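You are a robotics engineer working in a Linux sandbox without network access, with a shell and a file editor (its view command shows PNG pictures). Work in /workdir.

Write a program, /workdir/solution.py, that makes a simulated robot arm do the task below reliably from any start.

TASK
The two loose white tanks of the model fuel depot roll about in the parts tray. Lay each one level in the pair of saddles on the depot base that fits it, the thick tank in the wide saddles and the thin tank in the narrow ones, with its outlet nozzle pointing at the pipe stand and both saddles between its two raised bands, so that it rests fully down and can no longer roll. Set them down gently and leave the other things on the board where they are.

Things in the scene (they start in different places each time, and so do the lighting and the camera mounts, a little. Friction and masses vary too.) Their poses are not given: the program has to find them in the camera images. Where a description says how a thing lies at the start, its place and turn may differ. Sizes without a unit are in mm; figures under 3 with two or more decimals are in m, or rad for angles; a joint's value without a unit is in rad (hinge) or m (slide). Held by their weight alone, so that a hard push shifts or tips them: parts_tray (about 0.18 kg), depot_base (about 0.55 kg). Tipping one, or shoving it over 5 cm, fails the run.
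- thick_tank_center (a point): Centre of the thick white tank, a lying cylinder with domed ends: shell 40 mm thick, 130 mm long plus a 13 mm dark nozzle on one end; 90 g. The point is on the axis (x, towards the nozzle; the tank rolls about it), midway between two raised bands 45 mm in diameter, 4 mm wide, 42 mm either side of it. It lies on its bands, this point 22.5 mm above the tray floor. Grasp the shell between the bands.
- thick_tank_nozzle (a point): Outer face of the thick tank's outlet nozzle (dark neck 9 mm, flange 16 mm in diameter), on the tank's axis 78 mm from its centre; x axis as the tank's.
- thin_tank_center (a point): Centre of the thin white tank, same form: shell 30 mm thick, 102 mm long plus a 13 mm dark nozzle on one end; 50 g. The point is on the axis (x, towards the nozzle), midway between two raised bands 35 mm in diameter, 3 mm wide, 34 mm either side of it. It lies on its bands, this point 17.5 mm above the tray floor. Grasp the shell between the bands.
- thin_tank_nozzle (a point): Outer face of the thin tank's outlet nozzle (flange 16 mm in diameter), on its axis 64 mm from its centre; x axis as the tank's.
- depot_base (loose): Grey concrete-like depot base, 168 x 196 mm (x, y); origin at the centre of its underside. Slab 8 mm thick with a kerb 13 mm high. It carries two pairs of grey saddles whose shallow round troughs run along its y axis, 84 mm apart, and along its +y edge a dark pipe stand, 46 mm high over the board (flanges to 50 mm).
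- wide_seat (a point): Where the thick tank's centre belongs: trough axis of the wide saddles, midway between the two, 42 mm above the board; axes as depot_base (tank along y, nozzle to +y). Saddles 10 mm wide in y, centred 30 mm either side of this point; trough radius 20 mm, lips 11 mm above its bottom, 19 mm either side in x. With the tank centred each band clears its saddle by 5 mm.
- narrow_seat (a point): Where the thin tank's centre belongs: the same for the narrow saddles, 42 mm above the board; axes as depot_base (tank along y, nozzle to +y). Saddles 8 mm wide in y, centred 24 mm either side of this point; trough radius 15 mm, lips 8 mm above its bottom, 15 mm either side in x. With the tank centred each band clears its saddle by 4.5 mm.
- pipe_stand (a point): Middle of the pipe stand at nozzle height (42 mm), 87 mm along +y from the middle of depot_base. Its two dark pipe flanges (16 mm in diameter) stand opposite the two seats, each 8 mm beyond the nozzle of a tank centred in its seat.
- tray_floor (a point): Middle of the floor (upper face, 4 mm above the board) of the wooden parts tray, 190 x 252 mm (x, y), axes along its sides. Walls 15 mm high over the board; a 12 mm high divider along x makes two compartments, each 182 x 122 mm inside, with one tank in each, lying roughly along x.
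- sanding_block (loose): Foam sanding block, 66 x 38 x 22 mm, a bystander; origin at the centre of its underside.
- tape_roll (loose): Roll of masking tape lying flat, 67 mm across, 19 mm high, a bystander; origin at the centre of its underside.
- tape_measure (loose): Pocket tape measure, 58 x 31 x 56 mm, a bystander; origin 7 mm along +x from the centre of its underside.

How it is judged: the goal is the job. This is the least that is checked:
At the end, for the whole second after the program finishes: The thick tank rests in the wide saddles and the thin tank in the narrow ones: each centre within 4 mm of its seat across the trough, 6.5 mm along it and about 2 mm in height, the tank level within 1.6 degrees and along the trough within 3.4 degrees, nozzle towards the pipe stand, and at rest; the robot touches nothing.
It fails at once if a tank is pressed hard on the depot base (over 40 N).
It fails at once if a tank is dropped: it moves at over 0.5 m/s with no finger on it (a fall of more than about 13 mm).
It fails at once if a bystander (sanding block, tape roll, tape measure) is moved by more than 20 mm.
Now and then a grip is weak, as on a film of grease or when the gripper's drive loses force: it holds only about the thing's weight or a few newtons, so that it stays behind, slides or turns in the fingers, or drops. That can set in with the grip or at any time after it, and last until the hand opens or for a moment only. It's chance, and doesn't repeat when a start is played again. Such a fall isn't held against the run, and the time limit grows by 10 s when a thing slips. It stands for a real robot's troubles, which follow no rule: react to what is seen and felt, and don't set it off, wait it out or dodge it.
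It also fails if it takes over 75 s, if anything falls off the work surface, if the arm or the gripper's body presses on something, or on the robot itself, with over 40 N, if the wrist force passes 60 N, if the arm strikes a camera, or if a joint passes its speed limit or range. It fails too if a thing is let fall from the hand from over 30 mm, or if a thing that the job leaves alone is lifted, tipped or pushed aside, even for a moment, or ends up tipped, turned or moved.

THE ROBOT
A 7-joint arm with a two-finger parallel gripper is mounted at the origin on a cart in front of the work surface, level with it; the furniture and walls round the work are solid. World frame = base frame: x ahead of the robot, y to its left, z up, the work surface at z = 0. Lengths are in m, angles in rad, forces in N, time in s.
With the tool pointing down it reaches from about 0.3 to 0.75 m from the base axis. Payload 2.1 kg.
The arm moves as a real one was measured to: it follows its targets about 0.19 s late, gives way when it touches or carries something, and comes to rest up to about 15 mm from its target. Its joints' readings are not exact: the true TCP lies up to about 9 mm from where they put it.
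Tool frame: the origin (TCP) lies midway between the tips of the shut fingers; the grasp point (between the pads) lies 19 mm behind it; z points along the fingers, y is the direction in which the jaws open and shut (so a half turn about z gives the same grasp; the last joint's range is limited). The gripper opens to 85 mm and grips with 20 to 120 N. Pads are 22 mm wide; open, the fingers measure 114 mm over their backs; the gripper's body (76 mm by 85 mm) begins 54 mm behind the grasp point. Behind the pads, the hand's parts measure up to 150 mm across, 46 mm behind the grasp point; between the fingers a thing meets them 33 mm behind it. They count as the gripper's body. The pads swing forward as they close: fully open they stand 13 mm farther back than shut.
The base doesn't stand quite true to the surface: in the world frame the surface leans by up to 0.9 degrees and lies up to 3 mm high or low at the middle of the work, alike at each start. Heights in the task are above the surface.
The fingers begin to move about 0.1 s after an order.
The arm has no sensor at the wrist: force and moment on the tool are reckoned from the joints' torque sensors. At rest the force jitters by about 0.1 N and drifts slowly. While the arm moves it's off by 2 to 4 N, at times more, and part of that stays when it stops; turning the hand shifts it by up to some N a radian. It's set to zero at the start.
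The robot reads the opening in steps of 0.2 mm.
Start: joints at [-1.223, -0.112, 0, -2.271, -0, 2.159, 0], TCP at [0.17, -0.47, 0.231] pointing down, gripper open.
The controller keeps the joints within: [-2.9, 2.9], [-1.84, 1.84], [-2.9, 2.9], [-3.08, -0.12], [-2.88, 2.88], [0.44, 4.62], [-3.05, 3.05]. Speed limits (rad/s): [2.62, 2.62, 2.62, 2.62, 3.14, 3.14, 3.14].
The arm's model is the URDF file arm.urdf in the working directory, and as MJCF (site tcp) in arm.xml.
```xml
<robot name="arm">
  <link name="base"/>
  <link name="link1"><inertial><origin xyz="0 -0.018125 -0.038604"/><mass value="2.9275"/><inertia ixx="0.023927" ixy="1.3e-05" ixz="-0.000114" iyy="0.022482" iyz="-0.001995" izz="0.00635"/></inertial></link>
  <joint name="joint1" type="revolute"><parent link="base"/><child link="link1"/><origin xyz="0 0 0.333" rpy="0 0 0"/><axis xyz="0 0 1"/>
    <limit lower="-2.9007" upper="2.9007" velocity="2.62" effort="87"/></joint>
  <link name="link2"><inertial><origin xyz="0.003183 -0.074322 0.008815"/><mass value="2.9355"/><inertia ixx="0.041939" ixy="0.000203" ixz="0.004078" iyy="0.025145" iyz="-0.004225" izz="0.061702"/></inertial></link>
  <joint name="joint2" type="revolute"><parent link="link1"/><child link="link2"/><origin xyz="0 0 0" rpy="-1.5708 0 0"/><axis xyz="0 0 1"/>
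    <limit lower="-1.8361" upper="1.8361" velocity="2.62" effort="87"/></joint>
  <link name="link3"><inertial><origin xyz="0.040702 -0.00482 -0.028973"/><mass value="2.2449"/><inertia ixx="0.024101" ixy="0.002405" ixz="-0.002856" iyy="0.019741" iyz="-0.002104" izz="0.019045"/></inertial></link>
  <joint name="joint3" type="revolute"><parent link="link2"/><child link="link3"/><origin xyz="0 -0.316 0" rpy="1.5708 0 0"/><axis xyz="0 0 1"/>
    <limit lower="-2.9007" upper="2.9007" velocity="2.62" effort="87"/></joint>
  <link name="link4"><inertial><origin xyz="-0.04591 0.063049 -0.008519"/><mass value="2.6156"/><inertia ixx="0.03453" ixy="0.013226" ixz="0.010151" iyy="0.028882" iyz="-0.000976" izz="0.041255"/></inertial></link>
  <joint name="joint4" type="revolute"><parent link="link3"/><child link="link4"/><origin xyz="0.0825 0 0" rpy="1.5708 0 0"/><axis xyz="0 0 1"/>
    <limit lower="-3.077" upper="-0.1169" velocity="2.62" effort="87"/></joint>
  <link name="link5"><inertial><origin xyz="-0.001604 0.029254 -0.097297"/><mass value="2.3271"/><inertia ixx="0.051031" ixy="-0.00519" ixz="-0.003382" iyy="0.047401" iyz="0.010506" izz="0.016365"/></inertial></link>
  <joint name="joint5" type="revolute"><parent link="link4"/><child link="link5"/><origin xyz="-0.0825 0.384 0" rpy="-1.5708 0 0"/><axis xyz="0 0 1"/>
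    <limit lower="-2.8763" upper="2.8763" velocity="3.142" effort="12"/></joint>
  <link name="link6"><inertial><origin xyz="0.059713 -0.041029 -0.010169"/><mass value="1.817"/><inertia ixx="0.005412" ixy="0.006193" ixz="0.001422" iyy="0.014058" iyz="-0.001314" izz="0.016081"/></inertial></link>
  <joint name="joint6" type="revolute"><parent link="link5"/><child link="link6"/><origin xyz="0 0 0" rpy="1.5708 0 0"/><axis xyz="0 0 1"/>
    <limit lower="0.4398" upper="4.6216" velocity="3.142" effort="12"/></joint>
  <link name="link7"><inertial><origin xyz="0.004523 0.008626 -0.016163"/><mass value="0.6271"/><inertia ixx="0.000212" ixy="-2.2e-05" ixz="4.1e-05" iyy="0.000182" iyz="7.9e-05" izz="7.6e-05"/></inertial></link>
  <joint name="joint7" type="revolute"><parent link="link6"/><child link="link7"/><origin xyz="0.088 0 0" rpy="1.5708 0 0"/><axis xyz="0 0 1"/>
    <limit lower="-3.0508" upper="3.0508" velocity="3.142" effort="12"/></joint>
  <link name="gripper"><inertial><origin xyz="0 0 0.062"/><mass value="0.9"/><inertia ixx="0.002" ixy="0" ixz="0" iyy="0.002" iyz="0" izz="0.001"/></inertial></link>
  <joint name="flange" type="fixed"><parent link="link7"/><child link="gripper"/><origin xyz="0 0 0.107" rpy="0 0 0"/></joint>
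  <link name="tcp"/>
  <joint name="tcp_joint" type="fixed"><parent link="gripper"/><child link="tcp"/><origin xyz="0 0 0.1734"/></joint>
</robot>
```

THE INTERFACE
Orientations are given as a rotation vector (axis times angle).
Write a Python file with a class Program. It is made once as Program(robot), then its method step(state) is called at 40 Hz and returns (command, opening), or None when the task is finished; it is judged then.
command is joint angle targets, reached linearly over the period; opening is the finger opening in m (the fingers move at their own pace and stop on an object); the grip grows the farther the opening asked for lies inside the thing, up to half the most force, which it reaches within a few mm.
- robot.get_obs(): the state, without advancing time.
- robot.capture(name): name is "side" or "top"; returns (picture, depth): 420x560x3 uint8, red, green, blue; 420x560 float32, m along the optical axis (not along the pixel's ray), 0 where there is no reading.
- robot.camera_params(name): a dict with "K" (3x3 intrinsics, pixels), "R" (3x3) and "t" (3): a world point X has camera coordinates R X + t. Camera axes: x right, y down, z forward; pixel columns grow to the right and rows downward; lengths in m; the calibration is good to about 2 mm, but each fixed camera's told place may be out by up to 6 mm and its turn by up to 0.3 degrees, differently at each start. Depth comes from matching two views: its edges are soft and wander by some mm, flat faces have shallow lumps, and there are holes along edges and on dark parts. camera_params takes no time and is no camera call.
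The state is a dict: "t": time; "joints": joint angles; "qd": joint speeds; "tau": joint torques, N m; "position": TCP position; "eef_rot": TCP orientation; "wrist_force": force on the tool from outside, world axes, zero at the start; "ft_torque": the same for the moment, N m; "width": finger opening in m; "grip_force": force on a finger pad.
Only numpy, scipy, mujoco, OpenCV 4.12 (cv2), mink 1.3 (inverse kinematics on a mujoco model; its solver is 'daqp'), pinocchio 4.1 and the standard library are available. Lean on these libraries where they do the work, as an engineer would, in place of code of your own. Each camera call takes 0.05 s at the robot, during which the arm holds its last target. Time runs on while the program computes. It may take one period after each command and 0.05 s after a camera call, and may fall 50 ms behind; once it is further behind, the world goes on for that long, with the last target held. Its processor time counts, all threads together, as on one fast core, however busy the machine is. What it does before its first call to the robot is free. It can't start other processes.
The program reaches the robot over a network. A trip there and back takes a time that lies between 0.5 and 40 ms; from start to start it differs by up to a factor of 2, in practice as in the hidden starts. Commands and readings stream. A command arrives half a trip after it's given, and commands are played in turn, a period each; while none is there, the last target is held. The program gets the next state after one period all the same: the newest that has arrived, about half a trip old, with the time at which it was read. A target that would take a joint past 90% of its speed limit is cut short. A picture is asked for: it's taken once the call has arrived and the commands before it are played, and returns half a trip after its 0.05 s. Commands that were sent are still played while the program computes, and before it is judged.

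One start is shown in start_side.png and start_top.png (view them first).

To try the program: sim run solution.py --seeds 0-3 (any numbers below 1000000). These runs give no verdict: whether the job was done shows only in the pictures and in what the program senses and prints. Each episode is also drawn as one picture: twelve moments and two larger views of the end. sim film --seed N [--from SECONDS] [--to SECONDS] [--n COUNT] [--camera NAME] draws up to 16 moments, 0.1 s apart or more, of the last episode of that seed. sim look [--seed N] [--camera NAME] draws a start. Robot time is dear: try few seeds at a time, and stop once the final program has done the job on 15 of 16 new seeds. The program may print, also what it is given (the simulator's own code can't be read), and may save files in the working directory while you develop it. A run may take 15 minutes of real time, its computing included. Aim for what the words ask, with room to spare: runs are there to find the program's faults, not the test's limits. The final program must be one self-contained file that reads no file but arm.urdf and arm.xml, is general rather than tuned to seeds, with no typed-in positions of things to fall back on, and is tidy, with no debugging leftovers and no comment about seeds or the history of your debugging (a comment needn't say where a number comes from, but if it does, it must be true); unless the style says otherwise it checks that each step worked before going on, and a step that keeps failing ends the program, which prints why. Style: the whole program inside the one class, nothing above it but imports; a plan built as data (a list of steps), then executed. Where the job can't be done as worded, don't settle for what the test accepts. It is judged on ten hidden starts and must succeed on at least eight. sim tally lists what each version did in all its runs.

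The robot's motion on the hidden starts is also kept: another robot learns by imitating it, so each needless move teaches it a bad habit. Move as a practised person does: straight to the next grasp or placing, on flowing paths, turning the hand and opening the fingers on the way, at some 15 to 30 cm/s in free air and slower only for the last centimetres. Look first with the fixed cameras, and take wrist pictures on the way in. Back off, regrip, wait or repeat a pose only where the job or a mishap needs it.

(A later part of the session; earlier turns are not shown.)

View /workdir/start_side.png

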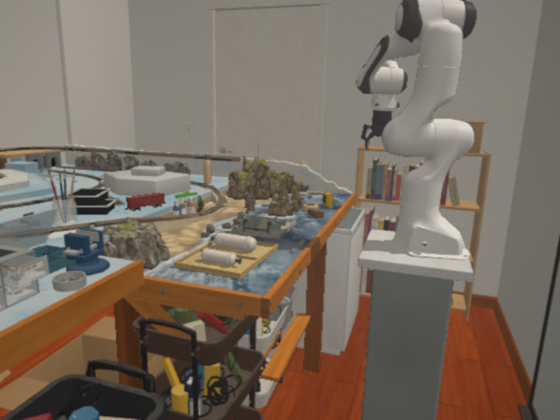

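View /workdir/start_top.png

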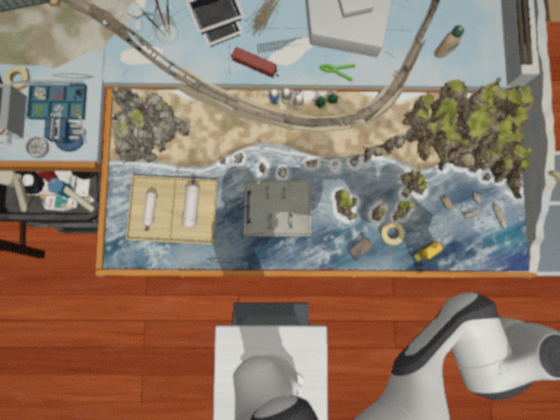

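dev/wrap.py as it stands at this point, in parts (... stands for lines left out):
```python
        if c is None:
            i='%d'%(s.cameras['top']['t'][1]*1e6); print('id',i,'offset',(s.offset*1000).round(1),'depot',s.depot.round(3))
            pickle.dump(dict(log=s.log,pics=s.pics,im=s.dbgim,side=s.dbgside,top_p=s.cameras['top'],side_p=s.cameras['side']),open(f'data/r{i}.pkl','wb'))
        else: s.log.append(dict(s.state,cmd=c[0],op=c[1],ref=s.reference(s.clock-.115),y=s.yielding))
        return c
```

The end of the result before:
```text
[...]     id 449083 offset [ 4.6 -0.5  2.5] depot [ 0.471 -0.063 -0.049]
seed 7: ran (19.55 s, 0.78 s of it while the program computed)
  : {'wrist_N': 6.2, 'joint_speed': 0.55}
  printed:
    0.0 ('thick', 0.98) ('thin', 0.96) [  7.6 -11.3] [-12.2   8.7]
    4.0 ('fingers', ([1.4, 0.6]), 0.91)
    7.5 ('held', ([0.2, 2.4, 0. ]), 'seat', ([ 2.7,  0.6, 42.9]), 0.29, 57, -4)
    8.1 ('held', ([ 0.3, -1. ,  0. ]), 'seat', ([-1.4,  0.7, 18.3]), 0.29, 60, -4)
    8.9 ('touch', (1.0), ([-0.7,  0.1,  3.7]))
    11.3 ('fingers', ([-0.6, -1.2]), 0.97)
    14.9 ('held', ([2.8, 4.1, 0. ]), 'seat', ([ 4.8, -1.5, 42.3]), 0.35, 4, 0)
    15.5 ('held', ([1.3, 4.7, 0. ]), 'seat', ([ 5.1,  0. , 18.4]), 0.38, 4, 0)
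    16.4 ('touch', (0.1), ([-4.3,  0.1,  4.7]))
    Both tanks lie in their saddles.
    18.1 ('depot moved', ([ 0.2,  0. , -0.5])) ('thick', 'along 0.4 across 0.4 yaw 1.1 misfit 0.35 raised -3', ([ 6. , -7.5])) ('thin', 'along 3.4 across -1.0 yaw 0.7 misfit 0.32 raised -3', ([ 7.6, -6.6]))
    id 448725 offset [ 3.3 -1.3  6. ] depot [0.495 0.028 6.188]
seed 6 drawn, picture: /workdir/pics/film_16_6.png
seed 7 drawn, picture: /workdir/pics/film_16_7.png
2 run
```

```bash
cd /workdir; python dev/f2.py 452071 455840 438331; cat > dev/v5.py <<'E'
import pickle,sys,numpy as np,cv2
from per import proj
t=[]
for i in sys.argv[1:]:
  D=pickle.load(open(f'data/r{i}.pkl','rb'))
  for n,x,a,b in [p for p in D['pics'] if p[0]=='top'][-3:]:
    u,v=proj(D['top_p'],a['position']).astype(int)
    t.append(cv2.resize(x[0][v-40:v+40,u-60:u+60,::-1],None,fx=5,fy=5,interpolation=cv2.INTER_CUBIC))
cv2.imwrite('pics/b.png',np.vstack([np.hstack(t[i:i+3]) for i in range(0,len(t),3)]))
E
python dev/v5.py 452071 448725; python dev/cat.py bc
```

View /workdir/pics/a.png

```text
452071 2.88 ('fingers', array([ 1.8, -0.8]), 0.97) moved [ 5.5 15.7 -2.8] [-3.   1.6] 0.058
452071 3.18 ('fingers', array([ 2.4, -1.2]), 0.95) moved [ 5.2 14.  -2.1] [-3.   1.4] 0.05
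452071 3.51 ('fingers', array([ 2.6, -1.4]), 0.95) moved [ 5.2 14.1 -2.5] [-3.4  1.7] 0.05
452071 3.83 ('fingers', array([ 2.4, -1.4]), 0.97) moved [ 4.7 12.  -4.8] [-3.3  2.6] 0.05
452071 4.21 ('fingers', array([ 2.4, -1.4]), 0.97) moved [ 0.3 -0.3 -2.5] [-0.1  0.8] 0.05
452071 10.40 ('fingers', array([ 2.6, -1.2]), 0.98) moved [ 1.1  7.9 -0.1] [-1.1  0.5] 0.058
452071 10.71 ('fingers', array([ 2.4, -1.2]), 0.96) moved [0.9 6.9 0.4] [-1.   0.3] 0.05
452071 11.01 ('fingers', array([ 2.4, -1.6]), 0.97) moved [ 0.9  7.  -0.1] [-1.1  0.5] 0.05
452071 11.33 ('fingers', array([ 1.6, -1.4]), 0.96) moved [ 1.   6.9 -0.5] [-1.1  0.6] 0.05
452071 11.91 ('fingers', array([ 2.4, -0.4]), 0.92) moved [ 0.1  0.  -2.5] [-0.   0.8] 0.05
455840 4.19 ('fingers', array([-0.6, -0.8]), 0.93) moved [ 0.2 -0.5 -1.1] [0.  0.3] 0.05
455840 11.23 ('fingers', array([-0.8, -1.2]), 0.97) moved [-7.8 10.2 -3.6] [1.1 2.2] 0.05
438331 3.40 ('fingers', array([0.6, 0.4]), 0.96) moved [-0.2 -0.3 -1.3] [0.1 0.3] 0.05
438331 11.26 ('fingers', array([ 0.8, -0.4]), 0.98) moved [ 0.1  0.5 -1.8] [-0.1  0.6] 0.05
```

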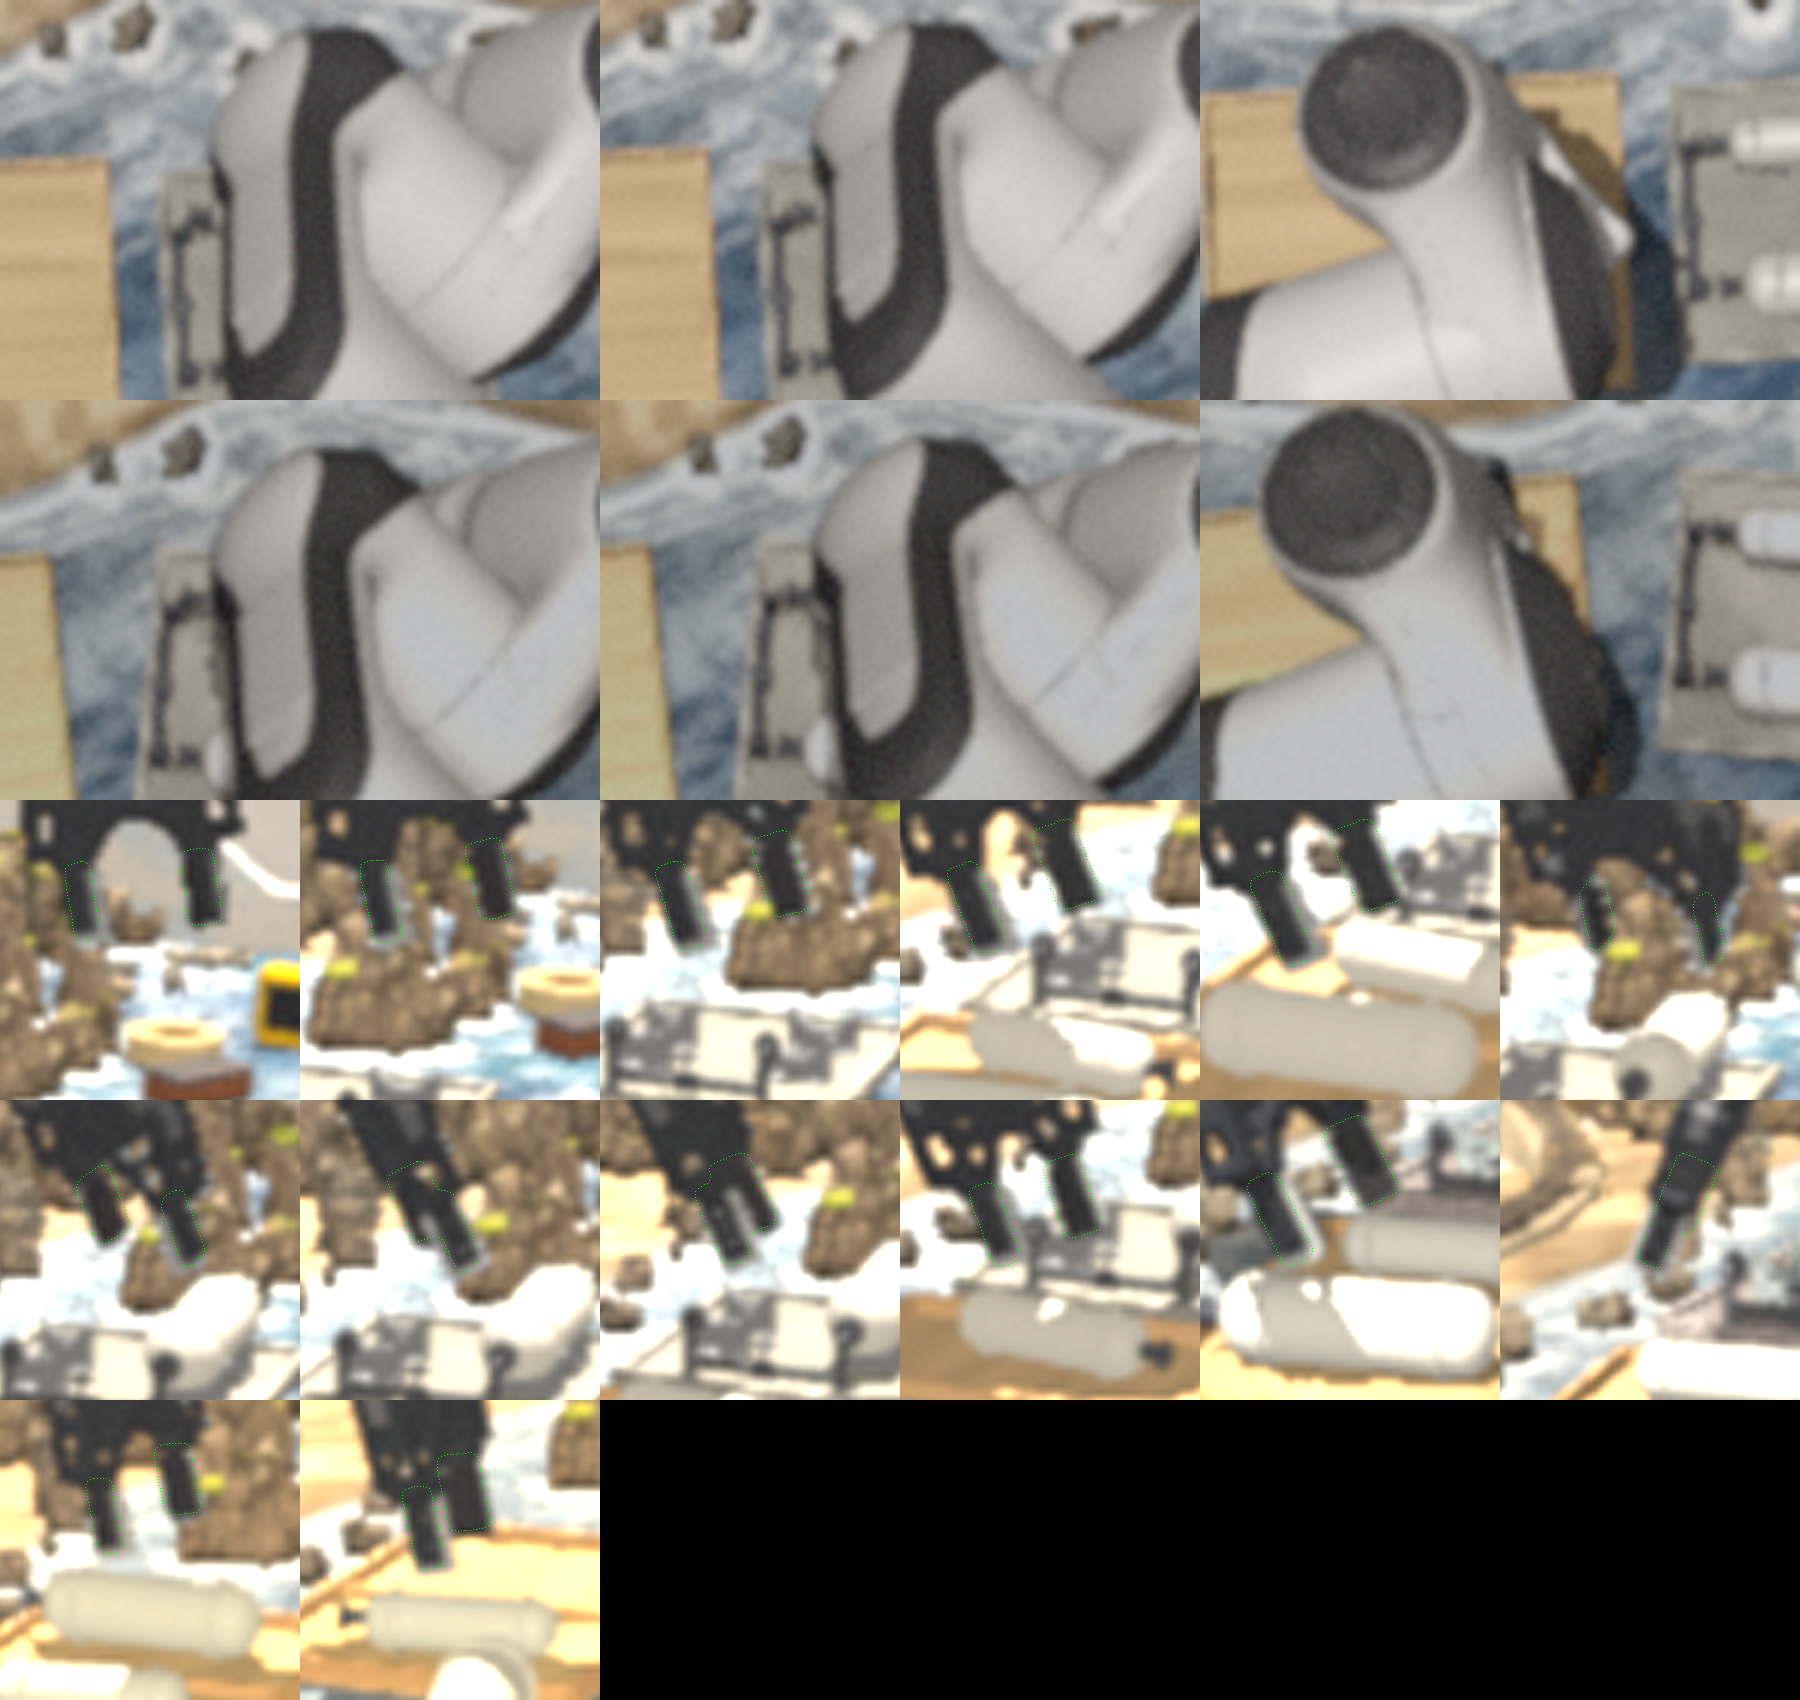

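```bash
cd /workdir; python - <<'E'
s=open('solution.py').read()
s=s.replace("end=0, reach=.008)","held=False, reach=.008)")
s=s.replace("along = np.arange(.004 if end > 0 else -length, -.004 if end < 0 else length + step / 4, step / 2)","along = np.arange(-length, -.004 if held else length + step / 4, step / 2)")
s=s.replace("[:2 if end else 3]","[:2 if held else 3]")
s=s.replace('''Of a held tank only one `end`
        shows (1 the nozzle, -1 the tail).''','''Of a held tank only the tail
        end shows.''')
s=s.replace("        if self.yielding:\n            error[:] = 0.\n        error = np.clip(error, -.02, .02)\n","        error = np.clip(error, -.02, .02)\n")
s=s.replace("self.opening, self.yielding = .085, False","self.opening = .085").replace("self.origin, self.strokes, self.yielding = pose, [], False","self.origin, self.strokes = pose, []")
s=s.replace('''        before = self.state
        image, depth = self.robot.capture(camera)
        self.state = self.robot.get_obs()
        pose = self.hand_pose(self.state)
        share = self.PICTURE_AGE / max(self.state["t"] - before["t"], self.PICTURE_AGE)
        pose[:3] += share * (before["position"] - pose[:3])
        return image.astype(np.float32), depth, pose
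''','''        before = self.state
        image, depth = self.robot.capture(camera)
        self.state = self.robot.get_obs()
        pose = self.hand_pose(self.state)
        share = self.PICTURE_AGE / max(self.state["t"] - before["t"], self.PICTURE_AGE)
        return image.astype(np.float32), depth, pose + share * self.wrap(self.hand_pose(before) - pose)
''')
a=s.index("    def grasp_for("); b=s.index("    def pick(")
s=s[:a]+'''    def viewing_lean(self, name):
        """The hand's lean towards the nozzle at which, over the seat, the top camera sees the tail."""
        seat, yaw = self.seat(name)
        sight = (seat - self.eye()) @ self.axes(yaw)
        return np.clip(self.VIEW_ANGLE - np.arctan2(sight[0], -sight[2]), 0, self.MAX_LEAN)

    def grasp_for(self, name):
        """The hand's pose (as seen) for gripping a tank, the sense of the tool's x axis along the
        tank, and the hand's yaw over the seat."""
        tank, found = self.TANKS[name], self.found[name]
        seat, seat_yaw = self.seat(name)
        bearing = np.arctan2(*found["centre"][1::-1])
        for lean in np.linspace(np.clip(self.viewing_lean(name) - found["pitch"], -self.MAX_LEAN, self.MAX_LEAN), 0, 15):
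            # Leaning far towards the base would line the hand up with the forearm; far out is beyond reach.
            wrist = found["centre"] + .27 * self.axes(found["yaw"], lean)[:, 2]
            if lean * np.cos(found["yaw"] - bearing) > -self.MAX_INWARD_LEAN and np.hypot(*wrist[:2]) < .76:
                break
        options = []
        for sense in (1, -1):
            for laps in (-1, 0, 1):
                yaw = bearing + self.wrap(found["yaw"] + np.pi * (sense < 0) - bearing)
                turn = self.wrap(seat_yaw - found["yaw"]) + 2 * np.pi * laps
                twist = max(abs(yaw - bearing), abs(yaw + turn - np.arctan2(*seat[1::-1])))
                options.append((100 * max(twist - 2.4, 0) + abs(yaw - self.goal()[3]) + abs(turn), sense, yaw, turn))
        _, sense, yaw, turn = min(options)
        # As deep as leaves the pads' lowest corner clear of the floor.
        depth = (.7 * tank["band"] - .011 * abs(np.sin(lean))) / np.cos(lean) + self.pad_setback(2 * tank["radius"])
        tcp = (found["centre"] + depth * self.tool_axes(yaw, sense * lean)[:, 2]
               + .006 * lean * self.axes(found["yaw"])[:, 0])
        return np.r_[tcp, yaw, sense * lean], sense, yaw + turn

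'''+s[b:]
s=s.replace("grasp, laying, shown = self","grasp, sense, seat_yaw = self")
s=s.replace("self.held = dict(hold=hold, laying=laying + [0, pose[4] - grasp[4]], offset=self.offset, end=shown)",
 'self.held = dict(hold=hold, sense=sense, yaw=seat_yaw, tilt=pose[4] + sense * found["pitch"], offset=self.offset)')
s=s.replace('self.held["laying"][0])\n        self.found','self.held["yaw"])\n        self.found')
a=s.index("    def sight_held("); b=s.index("    def inspect(")
s=s[:a]+'''    def held_tank(self, pose):
        """Where the tank in the hand should show: its centre, heading and pitch (nozzle up)."""
        held = self.held
        return (pose[:3] + self.tool_axes(*pose[3:]) @ held["hold"] - held["offset"],
                self.wrap(pose[3] + np.pi * (held["sense"] < 0)), held["sense"] * (held["tilt"] - pose[4]))

    def over_seat(self, name, height, dip=0.):
        """The hand's pose that holds the tank at a height over its seat, its nozzle dipped by an angle."""
        held = self.held
        turn = held["yaw"], held["tilt"] + held["sense"] * dip
        centre = self.seat(name)[0] + held["offset"] + height * self.UP
        return np.r_[centre - self.tool_axes(*turn) @ held["hold"], turn]

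    def sight_held(self, name, reaches):
        """How far from where it is thought to be the held tank shows, or None if it is not made out."""
        image, depth, pose = self.photograph("top")
        height = self.heights(depth)
        centre, yaw, pitch = self.held_tank(pose)
        fit = dict(centre=centre)
        for reach in reaches:
            fit = self.fit_tank(name, image, height, fit["centre"], yaw, pitch, held=True, reach=reach)
        self.dbg.append(("held", ((fit["centre"] - centre) * 1000).round(1), "seat", ((fit["centre"] - self.seat(name)[0]) @ self.axes(yaw) * 1000).round(1), round(fit["misfit"], 2), round(fit["showing"] * 1000), round(fit["raised"] * 1000)))
        return fit["centre"] - centre if fit["misfit"] < .55 and fit["showing"] > .01 else None

    def place(self, name):
        tank, held, lost = self.TANKS[name], self.held, (name, "the tank slipped out of the fingers")
        seat, seat_yaw = self.seat(name)
        # Where the grip leans too little to show the tail, the tank arrives nozzle down and levels out.
        dip = self.viewing_lean(name) - held["sense"] * held["tilt"]
        dip = np.clip(dip, 0, self.MAX_DIP) * (dip > .08)
        sag = tank["half"] * np.sin(dip)
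        end = self.travel(self.over_seat(name, .04 + sag / 2, dip), .014 + sag / 2)[1]
        low = self.stroke(self.over_seat(name, .017) - self.goal(), end, speed=.05, ramp=.45)
        looks = [(end + .1, (.028, .004), 1.)] + [(low - .15, (.008,), .7)] * (not dip)
        for time, reaches, trust in looks:
            if not (yield from self.carry(name, time)):
                return lost
            error = self.sight_held(name, reaches)
            if error is None:
                continue
            if trust == 1:
                slope = np.outer(self.axes(seat_yaw)[:, 0], self.axes(self.found[name]["yaw"])[:, 0]) - np.eye(3)
                self.update_offset(slope[:2], error[:2], .003)
            held["offset"] = held["offset"] - trust * error
            self.stroke(-trust * error, ramp=.18 + 8 * np.linalg.norm(error))

        if not (yield from self.carry(name, low - .12)):
            return lost
        bottom = self.stroke(-.027 * self.UP, speed=.022, ramp=.2)
        forces = []
        while self.clock < bottom:
            if not (yield from self.carry(name, self.clock + self.PERIOD / 2)):
                return lost
            forces.append(self.state["wrist_force"][2])
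            push = forces[-1] - np.median(forces[-16:])
            short = self.state["position"][2] - self.over_seat(name, 0.)[2]
            if push > (2.5 if short < .007 else 5.):
                break
        self.dbg.append(("touch", round(short * 1000, 1), round(push, 1), "noise", round(np.ptp(forces[:-3] or [0]), 1)))
        self.halt()
        self.opening = 2 * tank["radius"] + .018
        self.found[name].update(centre=seat, yaw=seat_yaw, pitch=0.)
        yield from self.until(self.clock + .2)
        return None

'''+s[b:]
s=s.replace("MAX_INWARD_LEAN = np.radians([25, 27, 10])","MAX_INWARD_LEAN, MAX_DIP = np.radians([25, 27, 12, 17])")
open('solution.py','w').write(s)
E
sed -i 's/,y=s.yielding/,y=0/' dev/wrap.py; bash dev/go.sh 2-5;  bash dev/go.sh 8-11
```

```text
seed 2: ran (29.47 s, 1.33 s of it while the program computed)
  : {'wrist_N': 6.13, 'joint_speed': 0.63}
  printed:
    0.0 ('thick', 0.95) ('thin', 0.86) [ -0.5 -11.5] [-13.6   0.6]
    4.3 ('fingers', ([-1.2, -0.6]), 0.93)
    7.7 ('held', ([-4.7, 10.7,  0. ]), 'seat', ([11. ,  7.1, 42.6]), 0.29, 59, -4)
    8.4 ('held', ([-1.4,  0.2,  0. ]), 'seat', ([-0.5,  1.6, 18. ]), 0.27, 52, -6)
    9.2 ('touch', (4.2), (4.1), 'noise', (0.6))
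    11.6 ('fingers', ([ 0.4, -0.4]), 0.98)
    15.1 ('held', ([ 0.4,  2.9, -0.6]), 'seat', ([ 2.9, -0. , 47.4]), 0.29, 43, -11)
    16.9 ('touch', (-0.9), (10.0), 'noise', (1.1))
    18.8 s, inspect: the thick tank is not down in its saddles
    18.8 ('depot moved', ([ 0.2,  0.4, -1.2])) ('thick', 'along -4.0 across 0.4 yaw -1.4 misfit 0.28 raised -1', ([ 2.9, -0.7]))
    20.5 ('thick', 0.9) ('thin', 0.88) ('measured', ([443.8, -45.6,  39.1]), (1.43), (0.04), 63, ([ 4.3, -1.8]))
    20.8 ('thick', 0.88) ('thin', 0.85) ('measured', ([444.3, -44.8,  39.1]), (1.43), (0.04), 63, ([ 4.3, -1.7]))
    22.3 ('fingers', ([-0.4,  1.2]), 0.97)
    24.9 ('held', ([-2.4,  5.3,  0. ]), 'seat', ([ 5.8,  3.7, 49. ]), 0.3, 54, -6)
    25.6 ('held', ([ 0.3, -0.4, -0. ]), 'seat', ([-0.7,  0.1, 17.2]), 0.3, 55, -5)
    26.3 ('touch', (5.5), (3.7), 'noise', (0.7))
    Both tanks lie in their saddles.
    28.0 ('depot moved', ([-0.1,  0.1, -5.5])) ('thick', 'along -3.6 across -0.6 yaw 0.0 misfit 0.23 raised -4', ([6.2, 0.2])) ('thin', 'along -3.6 across -1.0 yaw -0.5 misfit 0.24 raised -3', ([5.8, 1.3]))
    id 455840 offset [ 0.8 -8.6  1.1] depot [ 0.488 -0.038  6.156]
seed 3: ran (20.53 s, 0.88 s of it while the program computed)
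  : {'wrist_N': 8.31, 'joint_speed': 0.66}
  printed:
    0.0 ('thick', 0.96) ('thin', 0.92) [  8.2 -13. ] [  8.  -11.8]
    4.2 ('fingers', ([ 2.4, -1.2]), 0.96)
    7.8 ('held', ([-1.4,  3.5, -0. ]), 'seat', ([ 4.6,  2. , 42.9]), 0.35, 59, -5)
    8.4 ('held', ([-0.5, -1. , -0. ]), 'seat', ([-1.1,  1. , 18.3]), 0.31, 60, -4)
    9.5 ('touch', (-0.3), (12.6), 'noise', (0.6))
    12.2 ('fingers', ([0.6, 0.4]), 0.96)
    15.4 ('held', ([ 0.4,  3. , -0.6]), 'seat', ([ 2.8, -0.6, 47.7]), 0.18, 46, -8)
    17.3 ('touch', (-1.7), (11.8), 'noise', (1.3))
    Both tanks lie in their saddles.
    19.1 ('depot moved', ([0.2, 0. , 0.3])) ('thick', 'along 0.6 across -1.0 yaw -0.7 misfit 0.27 raised -4', ([ 5.4, -6.5])) ('thin', 'along 1.0 across -0.6 yaw 0.0 misfit 0.27 raised -3', ([ 5.6, -6.4]))
    id 452071 offset [ 6.5  2.  -2.8] depot [ 0.474 -0.019  0.061]
seed 4: stopped at 51.12 s: the program stopped with an error, or used up its computing time (51.12 s, 6.77 s of it while the program computed)
  : {'wrist_N': 12.17, 'joint_speed': 0.64}
  printed:
    Traceback (most recent call last):
      File "/workdir/dev/run.py", line 867, in step
        pickle.dump(dict(log=s.log,pics=s.pics,im=s.dbgim,side=s.dbgside,top_p=s.cameras['top'],side_p=s.cameras['side']),open(f'data/r{i}.pkl','wb'))
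        ~~~~~~~~~~~^^^^^^^^^^^^^^^^^^^^^^^^^^^^^^^^^^^^^^^^^^^^^^^^^^^^^^^^^^^^^^^^^^^^^^^^^^^^^^^^^^^^^^^^^^^^^^^^^^^^^^^^^^^^^^^^^^^^^^^^^^^^^^^^^^^
    OSError: [Errno 27] File too large
    0.0 ('thick', 0.95) ('thin', 0.9) [-13.2   5.7] [  4.7 -13.4]
    3.1 ('fingers', ([ 2.4, -0.2]), 0.95)
    6.8 ('held', ([-0.4, 10. , -0. ]), 'seat', ([10.2,  1. , 42.2]), 0.41, 60, -2)
    7.5 ('held', ([-0.6, -1. ,  0. ]), 'seat', ([-2.3,  1.1, 17.5]), 0.42, 58, 0)
    8.7 ('touch', (0.3), (4.2), 'noise', (4.7))
    11.3 ('fingers', ([ 1.4, -0.6]), 0.98)
    14.7 ('held', ([ 26.3, -33.2,   0. ]), 'seat', ([-34. , -24.5,  42.6]), 0.62, 37, -88)
    15.3 ('held', ([  6.5, -22.4,  -0. ]), 'seat', ([-22. ,  -5.2,  17.6]), 0.5, 70, -8)
    16.6 ('touch', (1.8), (3.8), 'noise', (7.8))
    18.4 s, inspect: the thin tank is not down in its saddles
    18.4 ('depot moved', ([-0.4,  3.6, 19.9])) ('thick', 'along -0.4 across 3.0 yaw -1.8 misfit 0.45 raised -2', ([ 3.2, -6.3])) ('thin', 'along 6.6 across 0.6 yaw 0.0 misfit 0.39 raised -4', ([ 5.9, -4. ]))
    19.5 ('thick', 0.9) ('thin', 0.7) ('measured', ([433.9, 358.5,  50.1]), (1.61), (-0.0), 63, ([  0.8, -11. ]))
    19.8 ('thick', 0.84) ('thin', 0.89) ('measured', ([519.2, 377.7,  42.1]), (1.62), (-0.1), 56, ([ 6.7, -3.5]))
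    20.0 ('thick', 0.91) ('thin', 0.64) ('measured', ([437.2, 357.2,  50. ]), (1.65), (-0.01), 63, ([ -2.6, -10.7]))
    20.3 ('thick', 0.91) ('thin', 0.87) ('measured', ([519.2, 377.7,  42.2]), (1.64), (-0.09), 56, ([ 6.9, -4.5]))
    20.6 ('thick', 0.89) ('thin', 0.67) ('measured', ([436.8, 362.1,  50.9]), (1.63), (-0.1), 63, ([ 5.6, -6. ]))
    20.9 ('thick', 0.88) ('thin', 0.86) ('measured', ([519.2, 377.3,  42.7]), (1.64), (-0.09), 57, ([ 7.1, -4.9]))
    21.2 ('thick', 0.89) ('thin', 0.85) ('measured', ([519.3, 376.3,  42.9]), (1.61), (-0.18), 57, ([ 6.1, -4.5]))
    22.7 ('fingers', ([ 0.6, -0.2]), 0.98)
    25.3 ('held', ([ 24.3, -35.8,   0. ]), 'seat', ([-37. , -21.8,  49.3]), 0.6, 41, -97)
    26.0 ('held', ([  7.4, -22.2,  -0. ]), 'seat', ([-22.1,  -5.6,  17.5]), 0.49, 70, -7)
    26.8 ('touch', (5.9), (2.7), 'noise', (2.5))
    28.7 s, inspect: the thin tank is not down in its saddles
    28.7 ('depot moved', ([-0.1,  0.1, -1.8])) ('thick', 'along 0.6 across 2.0 yaw -1.1 misfit 0.40 raised -1', ([ 4.5, -4.9])) ('thin', 'along 18.0 across 4.0 yaw 3.4 misfit 0.38 raised -2', ([4.2, 1.5]))
    29.8 ('thick', 0.91) ('thin', 0.66) ('measured', ([779. ,  29.5,  18.4]), (1.45), (0.38), 20, ([-2.7, -5.8]))
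    30.1 ('thick', 0.85) ('thin', 0.65) ('measured', ([779. ,  28.9,  20.8]), (1.53), (0.42), 17, ([-1.8, -9.9]))
    33.0 ('fingers', ([-1.2,  0.6]), 0.98)
    34.3 s, pick thin: the fingers did not close on the shell
    36.5 ('thick', 0.91) ('thin', 0.74) ('measured', ([436.7, 363.8,  51.6]), (1.65), (-0.05), 65, ([ 6.5, -1.2]))
    36.8 ('thick', 0.9) ('thin', 0.78) ('measured', ([775.6,  19. ,  14.1]), (1.4), (0.37), 21, ([-3.2, -2.8]))
    37.2 ('thick', 0.9) ('thin', 0.73) ('measured', ([435.2, 364.1,  51.1]), (1.62), (-0.04), 64, ([ 7.3, -1.4]))
    37.5 ('thick', 0.84) ('thin', 0.77) ('measured', ([783. ,  33.9,  16.7]), (1.52), (0.24), 22, ([ -1.6, -10.5]))
    37.8 ('thick', 0.89) ('thin', 0.74) ('measured', ([435.9, 363.7,  51.7]), (1.64), (0.06), 65, ([ 7. , -1.5]))
    38.0 ('thick', 0.89) ('thin', 0.74) ('measured', ([776. ,  25.3,  16.1]), (1.45), (0.27), 21, ([-2.3, -2.3]))
    38.4 ('thick', 0.89) ('thin', 0.79) ('measured', ([436.3, 363.7,  51.4]), (1.64), (0.07), 65, ([ 7.1, -1.5]))
    38.6 ('thick', 0.87) ('thin', 0.73) ('measured', ([436.6, 364.1,  51. ]), (1.64), (0.09), 64, ([ 7.2, -1.5]))
    40.3 ('fingers', ([ 0.8, -0.6]), 0.97)
    41.4 s, pick thin: the fingers did not close on the shell
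    43.2 ('thick', 0.89) ('thin', 0.62) ('measured', ([696.4, 430.1,  60.6]), (-0.04), (-0.02), 76, ([ 0.8, -2.6]))
    43.5 ('thick', 0.9) ('thin', 0.73) ('measured', ([781. ,  27.9,  17.1]), (1.45), (0.35), 21, ([-3.4, -6.7]))
    43.7 ('thick', 0.89) ('thin', 0.65) ('measured', ([695.4, 429.7,  63. ]), (-0.05), (0.05), 79, ([ 0.7, -2.2]))
    44.0 ('thick', 0.9) ('thin', 0.79) ('measured', ([514.6, 387.4,  44.3]), (1.68), (0.1), 58, ([ 5.5, -0.9]))
    44.2 ('thick', 0.91) ('thin', 0.69) ('measured', ([695. , 428.9,  63.5]), (-0.03), (0.08), 79, ([ 0.8, -3.4]))
    44.5 ('thick', 0.9) ('thin', 0.84) ('measured', ([514.6, 386.9,  45.6]), (1.7), (0.02), 60, ([ 5. , -1.6]))
    44.8 ('thick', 0.91) ('thin', 0.65) ('measured', ([435.6, 363.4,  51.6]), (1.64), (0.07), 65, ([ 6.7, -6. ]))
    45.0 ('thick', 0.9) ('thin', 0.72) ('measured', ([783. ,  33.4,  18.6]), (1.52), (0.33), 21, ([ -2.1, -11.3]))
    45.3 ('thick', 0.9) ('thin', 0.79) ('measured', ([514.9, 386.9,  44.6]), (1.69), (0.09), 59, ([ 5.5, -1.9]))
    45.5 ('thick', 0.92) ('thin', 0.7) ('measured', ([779. ,  25.8,  17.8]), (1.45), (0.35), 17, ([-3. , -6.1]))
    45.8 ('thick', 0.89) ('thin', 0.83) ('measured', ([514.5, 386.6,  46.3]), (1.69), (0.05), 60, ([ 5.6, -1.5]))
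    46.0 ('thick', 0.91) ('thin', 0.71) ('measured', ([775.9,  12.4,  17.7]), (1.49), (0.26), 18, ([-3.4, -8.3]))
    47.7 ('thick', 0.86) ('thin', 0.66) ('measured', ([779.7,  37.7,  11.4]), (1.43), (0.07), 26, ([-1.9, -3.1]))
    48.0 ('thick', 0.91) ('thin', 0.6) ('measured', ([695.8, 430. ,  62. ]), (-0.05), (0.11), 77, ([ 1. , -1.7]))
    48.2 ('thick', 0.89) ('thin', 0.65) ('measured', ([435.7, 363.5,  51.2]), (1.64), (0.08), 65, ([ 6.6, -5.8]))
    48.5 ('thick', 0.88) ('thin', 0.67) ('measured', ([436. , 364.5,  48.9]), (1.64), (0.04), 62, ([ 7.4, -6.1]))
    50.0 ('fingers', ([0.4, 0.4]), 0.97)
    51.1 s, pick thin: the fingers did not close on the shell
    Giving up: this keeps failing.
    id 475472 offset [12.4 -1.5  0.5] depot [0.478 0.362 0.061]
seed 5: stopped at 50.81 s: the program stopped with an error, or used up its computing time (50.81 s, 3.16 s of it while the program computed)
  : {'wrist_N': 8.75, 'joint_speed': 0.65}
  printed:
    Traceback (most recent call last):
      File "/workdir/dev/run.py", line 867, in step
        pickle.dump(dict(log=s.log,pics=s.pics,im=s.dbgim,side=s.dbgside,top_p=s.cameras['top'],side_p=s.cameras['side']),open(f'data/r{i}.pkl','wb'))
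        ~~~~~~~~~~~^^^^^^^^^^^^^^^^^^^^^^^^^^^^^^^^^^^^^^^^^^^^^^^^^^^^^^^^^^^^^^^^^^^^^^^^^^^^^^^^^^^^^^^^^^^^^^^^^^^^^^^^^^^^^^^^^^^^^^^^^^^^^^^^^^^
    OSError: [Errno 27] File too large
    0.0 ('thick', 0.96) ('thin', 0.92) [-13.    5.5] [  7.4 -13.3]
    3.6 ('fingers', ([ 0.6, -0.8]), 0.97)
    7.2 ('held', ([-1.9,  1.4,  0. ]), 'seat', ([ 1.4,  2.3, 42.9]), 0.5, 58, -1)
    7.9 ('held', ([-5.9,  7. ,  0. ]), 'seat', ([ 6.2,  7.1, 17.6]), 0.61, 50, -3)
    8.9 ('touch', (3.2), (2.8), 'noise', (4.4))
    11.5 ('fingers', ([0.6, 0.6]), 0.97)
    13.1 s, place thin: the tank slipped out of the fingers
    15.0 ('thick', 0.91) ('thin', 0.92) ('measured', ([497.3, -59.5,   9.4]), (2.87), (0.06), 36, ([  5.6, -14. ]))
    15.3 ('thick', 0.89) ('thin', 0.89) ('measured', ([497.5, -59.7,   8.2]), (2.87), (0.04), 34, ([  5.6, -13.9]))
    16.7 ('fingers', ([0.4, 0.2]), 0.96)
    20.1 ('held', ([-6.6, -3.3,  0. ]), 'seat', ([-3.7,  7. , 42.1]), 0.55, 47, -6)
    20.8 ('held', ([-6.6, -1.7,  0. ]), 'seat', ([-1.8,  6.9, 17.4]), 0.56, 49, -7)
    22.0 ('touch', (-0.8), (5.0), 'noise', (2.6))
    23.9 s, inspect: the thick tank is not down in its saddles
    23.9 ('depot moved', ([ 0.1,  0. , -0.7])) ('thick', 'along 5.6 across 0.4 yaw 0.0 misfit 0.40 raised 2', ([ 5.3, -7.7]))
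    25.6 ('thick', 0.89) ('thin', 0.76) ('measured', ([427.1, 311. ,  38.2]), (1.46), (-0.09), 66, ([ 6.2, -8.7]))
    25.9 ('thick', 0.88) ('thin', 0.75) ('measured', ([427.1, 311.3,  39.7]), (1.46), (-0.1), 68, ([ 6.5, -8.5]))
    27.2 ('fingers', ([ 0.2, -2.4]), 0.97)
    29.9 ('held', ([-0.1, -0.8,  0. ]), 'seat', ([-0.5,  0. , 50.1]), 0.6, 60, -8)
    30.5 ('held', ([-1.3, -8.5,  0. ]), 'seat', ([-8.6,  0.9, 17.1]), 0.54, 69, -4)
    31.3 ('touch', (6.0), (2.9), 'noise', (2.7))
    32.9 s, inspect: the thick tank is not down in its saddles
    32.9 ('depot moved', ([ -1.6,   1.1, -10.9])) ('thick', 'along 6.4 across 0.4 yaw 0.0 misfit 0.41 raised 1', ([ 6. , -7.6]))
    33.9 ('thick', 0.9) ('thin', 0.78) ('measured', ([425.9, 315. ,  39.5]), (1.45), (-0.05), 68, ([ 7.5, -8.8]))
    34.2 ('thick', 0.9) ('thin', 0.68) ('measured', ([425. , 312.7,  38.9]), (1.43), (-0.09), 67, ([ 6.5, -8.8]))
    34.5 ('thick', 0.86) ('thin', 0.66) ('measured', ([508.4, 302.5,  27.7]), (1.43), (0.05), 57, ([  8.5, -10.1]))
    34.8 ('thick', 0.9) ('thin', 0.78) ('measured', ([425.5, 312.2,  39.6]), (1.45), (-0.04), 68, ([ 6.3, -8.7]))
    35.1 ('thick', 0.91) ('thin', 0.78) ('measured', ([425.2, 312.6,  39.1]), (1.46), (-0.03), 67, ([ 6.6, -8.8]))
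    36.5 ('fingers', ([-0.4, -0.6]), 0.97)
    39.1 ('held', ([-3.2, -1.4,  0. ]), 'seat', ([-1.4,  3.4, 50.2]), 0.59, 58, -3)
    39.8 ('held', ([ -2.5, -15.2,   0. ]), 'seat', ([-15.4,   1.3,  17. ]), 0.52, 76, -4)
    40.6 ('touch', (4.6), (4.2), 'noise', (2.6))
    42.2 s, inspect: the thick tank is not down in its saddles
    42.2 ('depot moved', ([ -1.3,   4.2, -32.5])) ('thick', 'along 7.0 across -0.0 yaw 1.6 misfit 0.44 raised -1', ([ 6.3, -7.5]))
    43.2 ('thick', 0.89) ('thin', 0.85) ('measured', ([424.6, 319.6,  38.9]), (1.43), (-0.05), 67, ([ 7.4, -8.6]))
    43.5 ('thick', 0.9) ('thin', 0.84) ('measured', ([424.6, 319.6,  38.3]), (1.43), (-0.09), 66, ([ 7.4, -8.7]))
    44.9 ('fingers', ([0.2, 0.4]), 0.96)
    47.6 ('held', ([-0.6,  2.9,  0. ]), 'seat', ([ 3.4,  1.5, 50.4]), 0.59, 52, -4)
    48.2 ('held', ([ -3.2, -16.3,   0. ]), 'seat', ([-16.5,   1.4,  17.2]), 0.55, 77, -4)
    49.1 ('touch', (3.8), (3.3), 'noise', (2.0))
    Both tanks lie in their saddles.
    50.8 ('depot moved', ([-0.8,  0.1, -2.8])) ('thick', 'along 1.4 across -0.6 yaw 0.0 misfit 0.41 raised -1', ([ 5.9, -7.2])) ('thin', 'along 0.0 across 1.0 yaw -1.1 misfit 0.41 raised -4', ([ 5.6, -6.4]))
    id 461160 offset [3.3 4.  7.8] depot [0.466 0.316 6.125]
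seed 2 drawn, picture: /workdir/pics/film_20_2.png
seed 3 drawn, picture: /workdir/pics/film_20_3.png
seed 4 drawn, picture: /workdir/pics/film_20_4.png
seed 5 drawn, picture: /workdir/pics/film_20_5.png
4 run
seed 8: stopped at 51.52 s: the arm or the gripper's body pressed on something with over 40 N (gripper body on thick_tank_c3) (51.52 s, 3.36 s of it while the program computed)
  : {'wrist_N': 14.84, 'joint_speed': 0.69}
  printed:
    0.0 ('thick', 0.92) ('thin', 0.93) [-13.5   5.3] [  4.1 -13.4]
    4.3 ('fingers', ([ 2.2, -1.6]), 0.93)
    8.1 ('held', ([-6.2,  9.5, -0. ]), 'seat', ([11.3,  5.7, 43.6]), 0.58, 60, -4)
    8.8 ('held', ([-5.6,  9.8,  0. ]), 'seat', ([10.9,  4.7, 18.1]), 0.56, 49, -5)
    9.8 ('touch', (8.6), (13.6), 'noise', (9.9))
    12.6 ('fingers', ([0.6, 0.2]), 0.95)
    15.8 ('held', ([-2.8,  4.8, -1.2]), 'seat', ([ 4.9,  2.4, 47.2]), 0.54, 47, -8)
    17.4 ('touch', (2.9), (3.5), 'noise', (0.6))
    19.3 s, inspect: the thick tank is not down in its saddles
    19.3 ('depot moved', ([-1.6,  0.3, 59.2])) ('thick', 'along 9.0 across -4.4 yaw -6.4 misfit 0.53 raised 1', ([ 0.1, -9.3]))
    21.0 ('thick', 0.86) ('thin', 0.65) ('measured', ([521.4, -38.3,  34.2]), (1.69), (-0.25), 53, ([ -6.3, -11.4]))
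    21.3 ('thick', 0.88) ('thin', 0.84) ('measured', ([443., -70.,  48.]), (1.64), (0.05), 66, ([  4.2, -10.5]))
    21.6 ('thick', 0.88) ('thin', 0.81) ('measured', ([442.7, -69.7,  48.8]), (1.64), (0.04), 67, ([  4.4, -10.2]))
    23.1 ('fingers', ([ 0. , -0.6]), 0.96)
    25.7 ('held', ([-2.1,  0.6,  0. ]), 'seat', ([ 1.1,  2.4, 50.7]), 0.56, 58, -7)
    26.4 ('held', ([-0.5,  0.3,  0. ]), 'seat', ([ 0.8,  0.9, 17.4]), 0.54, 59, -5)
    27.3 ('touch', (2.4), (2.9), 'noise', (0.5))
    29.0 s, inspect: the thick tank is not down in its saddles
    29.0 ('depot moved', ([ 0.1, -0. , -0.7])) ('thick', 'along -0.4 across 0.4 yaw 0.0 misfit 0.56 raised -4', ([ 5.2, -8.6]))
    30.0 ('thick', 0.88) ('thin', 0.79) ('measured', ([439.9, -79.2,  42.1]), (1.75), (0.0), 60, ([ 6. , -9.5]))
    30.3 ('thick', 0.86) ('thin', 0.83) ('measured', ([440.7, -79.7,  43.9]), (1.75), (0.03), 62, ([ 5.9, -9.2]))
    31.7 ('fingers', ([-1.4, -5.4]), 0.98)
    34.3 ('held', ([-5.2,  0.5,  0. ]), 'seat', ([ 1.1,  4.8, 54.7]), 0.59, 59, -7)
    35.0 ('held', ([-3. , -0.1,  0. ]), 'seat', ([ 0.6,  3.5, 17.5]), 0.56, 59, -4)
    35.9 ('touch', (1.3), (3.6), 'noise', (2.2))
    37.6 s, inspect: the thick tank is not down in its saddles
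    37.6 ('depot moved', ([-1. , -0.4, -0.8])) ('thick', 'along 0.4 across 0.4 yaw 0.0 misfit 0.56 raised -4', ([ 4.3, -8.5]))
    39.0 ('thick', 0.91) ('thin', 0.77) ('measured', ([439.4, -80.8,  44.2]), (1.75), (-0.02), 62, ([ 6.2, -9.5]))
    39.3 ('thick', 0.9) ('thin', 0.85) ('measured', ([439.4, -80.8,  42.4]), (1.75), (-0.01), 60, ([ 5.9, -9.8]))
    40.7 ('fingers', ([-0.4, -1.6]), 0.96)
    43.4 ('held', ([-5.5, -3.1, -0. ]), 'seat', ([-2.1,  5.9, 54.2]), 0.56, 59, 1)
    44.0 ('held', ([-3.3, -2.2, -0. ]), 'seat', ([-1.2,  4.2, 17.3]), 0.57, 61, 2)
    44.9 ('touch', (2.7), (2.7), 'noise', (1.1))
    46.6 s, inspect: the thick tank is not down in its saddles
    46.6 ('depot moved', ([ 4.8, -0.5, 19.5])) ('thick', 'along 1.6 across -0.0 yaw -0.2 misfit 0.56 raised -3', ([ 5.2, -8.3]))
    47.6 ('thick', 0.9) ('thin', 0.81) ('measured', ([444.5, -80. ,  45.5]), (1.77), (-0.05), 64, ([ 6.2, -9.2]))
    47.9 ('thick', 0.86) ('thin', 0.65) ('measured', ([523.5, -40.8,  31.5]), (1.69), (-0.3), 49, ([ -7.6, -10.6]))
    48.2 ('thick', 0.87) ('thin', 0.81) ('measured', ([444.7, -80.1,  42.4]), (1.77), (-0.02), 61, ([ 6.1, -9.4]))
    48.5 ('thick', 0.87) ('thin', 0.64) ('measured', ([521.5, -39.3,  36.2]), (1.71), (-0.23), 54, ([ -5.4, -10.8]))
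    48.7 ('thick', 0.85) ('thin', 0.73) ('measured', ([444.2, -79.6,  42.1]), (1.76), (-0.07), 60, ([ 6.1, -9.6]))
    48.9 ('thick', 0.88) ('thin', 0.8) ('measured', ([443.9, -78.9,  43.1]), (1.77), (-0.02), 61, ([ 5.9, -9.5]))
    50.3 ('fingers', ([-5.6, -4.6]), 0.97)
seed 9: ran (19.62 s, 0.86 s of it while the program computed)
  : {'wrist_N': 5.08, 'joint_speed': 0.65}
  printed:
    0.0 ('thick', 0.94) ('thin', 0.9) [ 7.1 -8. ] [-13.5   9.8]
    3.2 ('fingers', ([-1.8, -1.8]), 0.96)
    6.9 ('held', ([-7. ,  8.7, -0. ]), 'seat', ([ 9.8,  5.8, 43.2]), 0.43, 60, -2)
    7.6 ('held', ([0.3, 0.7, 0. ]), 'seat', ([-0.7, -0.2, 17.2]), 0.44, 59, -7)
    8.6 ('touch', (0.9), (5.2), 'noise', (0.7))
    11.3 ('fingers', ([ 0.8, -0.6]), 0.92)
    14.6 ('held', ([-1.1,  0.4, -0. ]), 'seat', ([ 1.1,  1.6, 42.9]), 0.42, 44, -5)
    15.2 ('held', ([ 1.1, -0.4, -0. ]), 'seat', ([-0.2,  0.1, 17.6]), 0.39, 47, -3)
    16.3 ('touch', (-0.7), (5.2), 'noise', (1.1))
    Both tanks lie in their saddles.
    18.2 ('depot moved', ([ 0.1, -0.1, -0.2])) ('thick', 'along 1.0 across -0.4 yaw 0.0 misfit 0.38 raised -2', ([ 6.6, -6.5])) ('thin', 'along 1.6 across -0.4 yaw 0.5 misfit 0.33 raised -3', ([ 5.1, -6.7]))
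    id 462806 offset [-2.  -3.  -0.5] depot [0.479 0.316 0.211]
seed 10: ran (19.89 s, 0.9 s of it while the program computed)
  : {'wrist_N': 4.66, 'joint_speed': 0.65}
  printed:
    0.0 ('thick', 0.96) ('thin', 0.92) [  6.  -12.9] [  5.4 -13.9]
    3.6 ('fingers', ([ 0.4, -0.8]), 0.92)
    7.0 ('held', ([-5.9, 10. , -0. ]), 'seat', ([ 9.1,  8.2, 42.9]), 0.27, 58, 0)
    7.7 ('held', ([0., 0., 0.]), 'seat', ([-1. , -0.1, 17.3]), 0.27, 50, 0)
    8.7 ('touch', (0.4), (3.0), 'noise', (1.0))
    11.3 ('fingers', ([0., 0.]), 0.91)
    14.8 ('held', ([-1.9, -1.7,  0. ]), 'seat', ([-1.7,  2.6, 42.8]), 0.29, 48, -1)
    15.4 ('held', ([-0.2,  1.1,  0. ]), 'seat', ([ 1.1,  1.6, 17.3]), 0.28, 46, 0)
    16.6 ('touch', (-2.2), (7.2), 'noise', (0.6))
    Both tanks lie in their saddles.
    18.4 ('depot moved', ([ 0.1, -0.1, -4.2])) ('thick', 'along 2.4 across 1.6 yaw -0.7 misfit 0.17 raised -4', ([ 4.2, -4.5])) ('thin', 'along 2.4 across 0.6 yaw -0.5 misfit 0.15 raised -3', ([ 3.8, -3.3]))
    id 454850 offset [ 4.5 -4.   7.8] depot [0.463 0.355 6.121]
seed 11: ran (38.68 s, 1.82 s of it while the program computed)
  : {'wrist_N': 10.9, 'joint_speed': 0.68}
  printed:
    0.0 ('thick', 0.99) ('thin', 0.96) [ 4.8 -8.4] [-11.7   4. ]
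    4.0 ('fingers', ([ 4.2, -1.4]), 0.94)
    7.5 ('held', ([-3.8, 11.6,  0. ]), 'seat', ([11.2,  6.6, 43. ]), 0.31, 59, -4)
    8.1 ('held', ([ 1.1, -0.8, -0. ]), 'seat', ([-1.4, -1.1, 18.2]), 0.26, 58, -1)
    9.2 ('touch', (0.5), (2.7), 'noise', (1.7))
    11.7 ('fingers', ([ 0.6, -0.8]), 0.96)
    15.2 ('held', ([-0.4,  2.1, -0.2]), 'seat', ([ 1.7,  1. , 45.8]), 0.27, 46, -6)
    17.0 ('touch', (-0.9), (8.0), 'noise', (1.1))
    18.9 s, inspect: the thick tank is not down in its saddles
    18.9 ('depot moved', ([ 0.1,  0.1, -3. ])) ('thick', 'along 1.0 across -3.0 yaw 0.5 misfit 0.17 raised -4', ([ 3.4, -4.8]))
    20.6 ('thick', 0.89) ('thin', 0.85) ('measured', ([417.7,   8.6,  37.5]), (1.38), (-0.01), 60, ([ 4.7, -6.3]))
    20.9 ('thick', 0.9) ('thin', 0.9) ('measured', ([417.8,   9. ,  41.2]), (1.37), (0.03), 64, ([ 4.4, -6.2]))
    22.4 ('fingers', ([0.4, 1.4]), 0.97)
    25.0 ('held', ([ 1.8, -1.4,  0. ]), 'seat', ([-1.2, -2.5, 49.7]), 0.28, 59, -5)
    25.7 ('held', ([-0.1, -0.4, -0. ]), 'seat', ([-0.3,  1.5, 17.3]), 0.28, 60, -5)
    26.7 ('touch', (3.1), (8.6), 'noise', (3.6))
    28.5 s, inspect: the thick tank is not down in its saddles
    28.5 ('depot moved', ([ 0.6, -0.2,  0.5])) ('thick', 'along 2.2 across -3.0 yaw 0.5 misfit 0.18 raised -2', ([ 3.2, -2.8]))
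    29.5 ('thick', 0.93) ('thin', 0.91) ('measured', ([418.1,   8.4,  40.9]), (1.37), (0.01), 64, ([ 4.9, -4.7]))
    29.8 ('thick', 0.9) ('thin', 0.91) ('measured', ([418.2,   8.3,  41.1]), (1.37), (-0.02), 64, ([ 4.6, -4.7]))
    31.2 ('fingers', ([0.4, 0.6]), 0.97)
    33.8 ('held', ([ 0.8, -1.2,  0. ]), 'seat', ([-1. , -1.5, 49.9]), 0.28, 59, -6)
    34.5 ('held', ([ 0.5, -0.7,  0. ]), 'seat', ([-0.5,  0.6, 17.1]), 0.27, 60, -6)
    35.5 ('touch', (3.4), (5.8), 'noise', (3.6))
    Both tanks lie in their saddles.
    37.2 ('depot moved', ([ 0.8, -0.2, -0.6])) ('thick', 'along 0.6 across -3.0 yaw 0.5 misfit 0.18 raised -2', ([ 3.7, -4.5])) ('thin', 'along 1.8 across -2.4 yaw 0.9 misfit 0.19 raised -4', ([ 3.7, -7.5]))
    id 471489 offset [14.3  0.7  1.5] depot [0.459 0.007 6.076]
seed 8 drawn, picture: /workdir/pics/film_24_8.png
seed 9 drawn, picture: /workdir/pics/film_24_9.png
seed 10 drawn, picture: /workdir/pics/film_24_10.png
seed 11 drawn, picture: /workdir/pics/film_24_11.png
4 run
```

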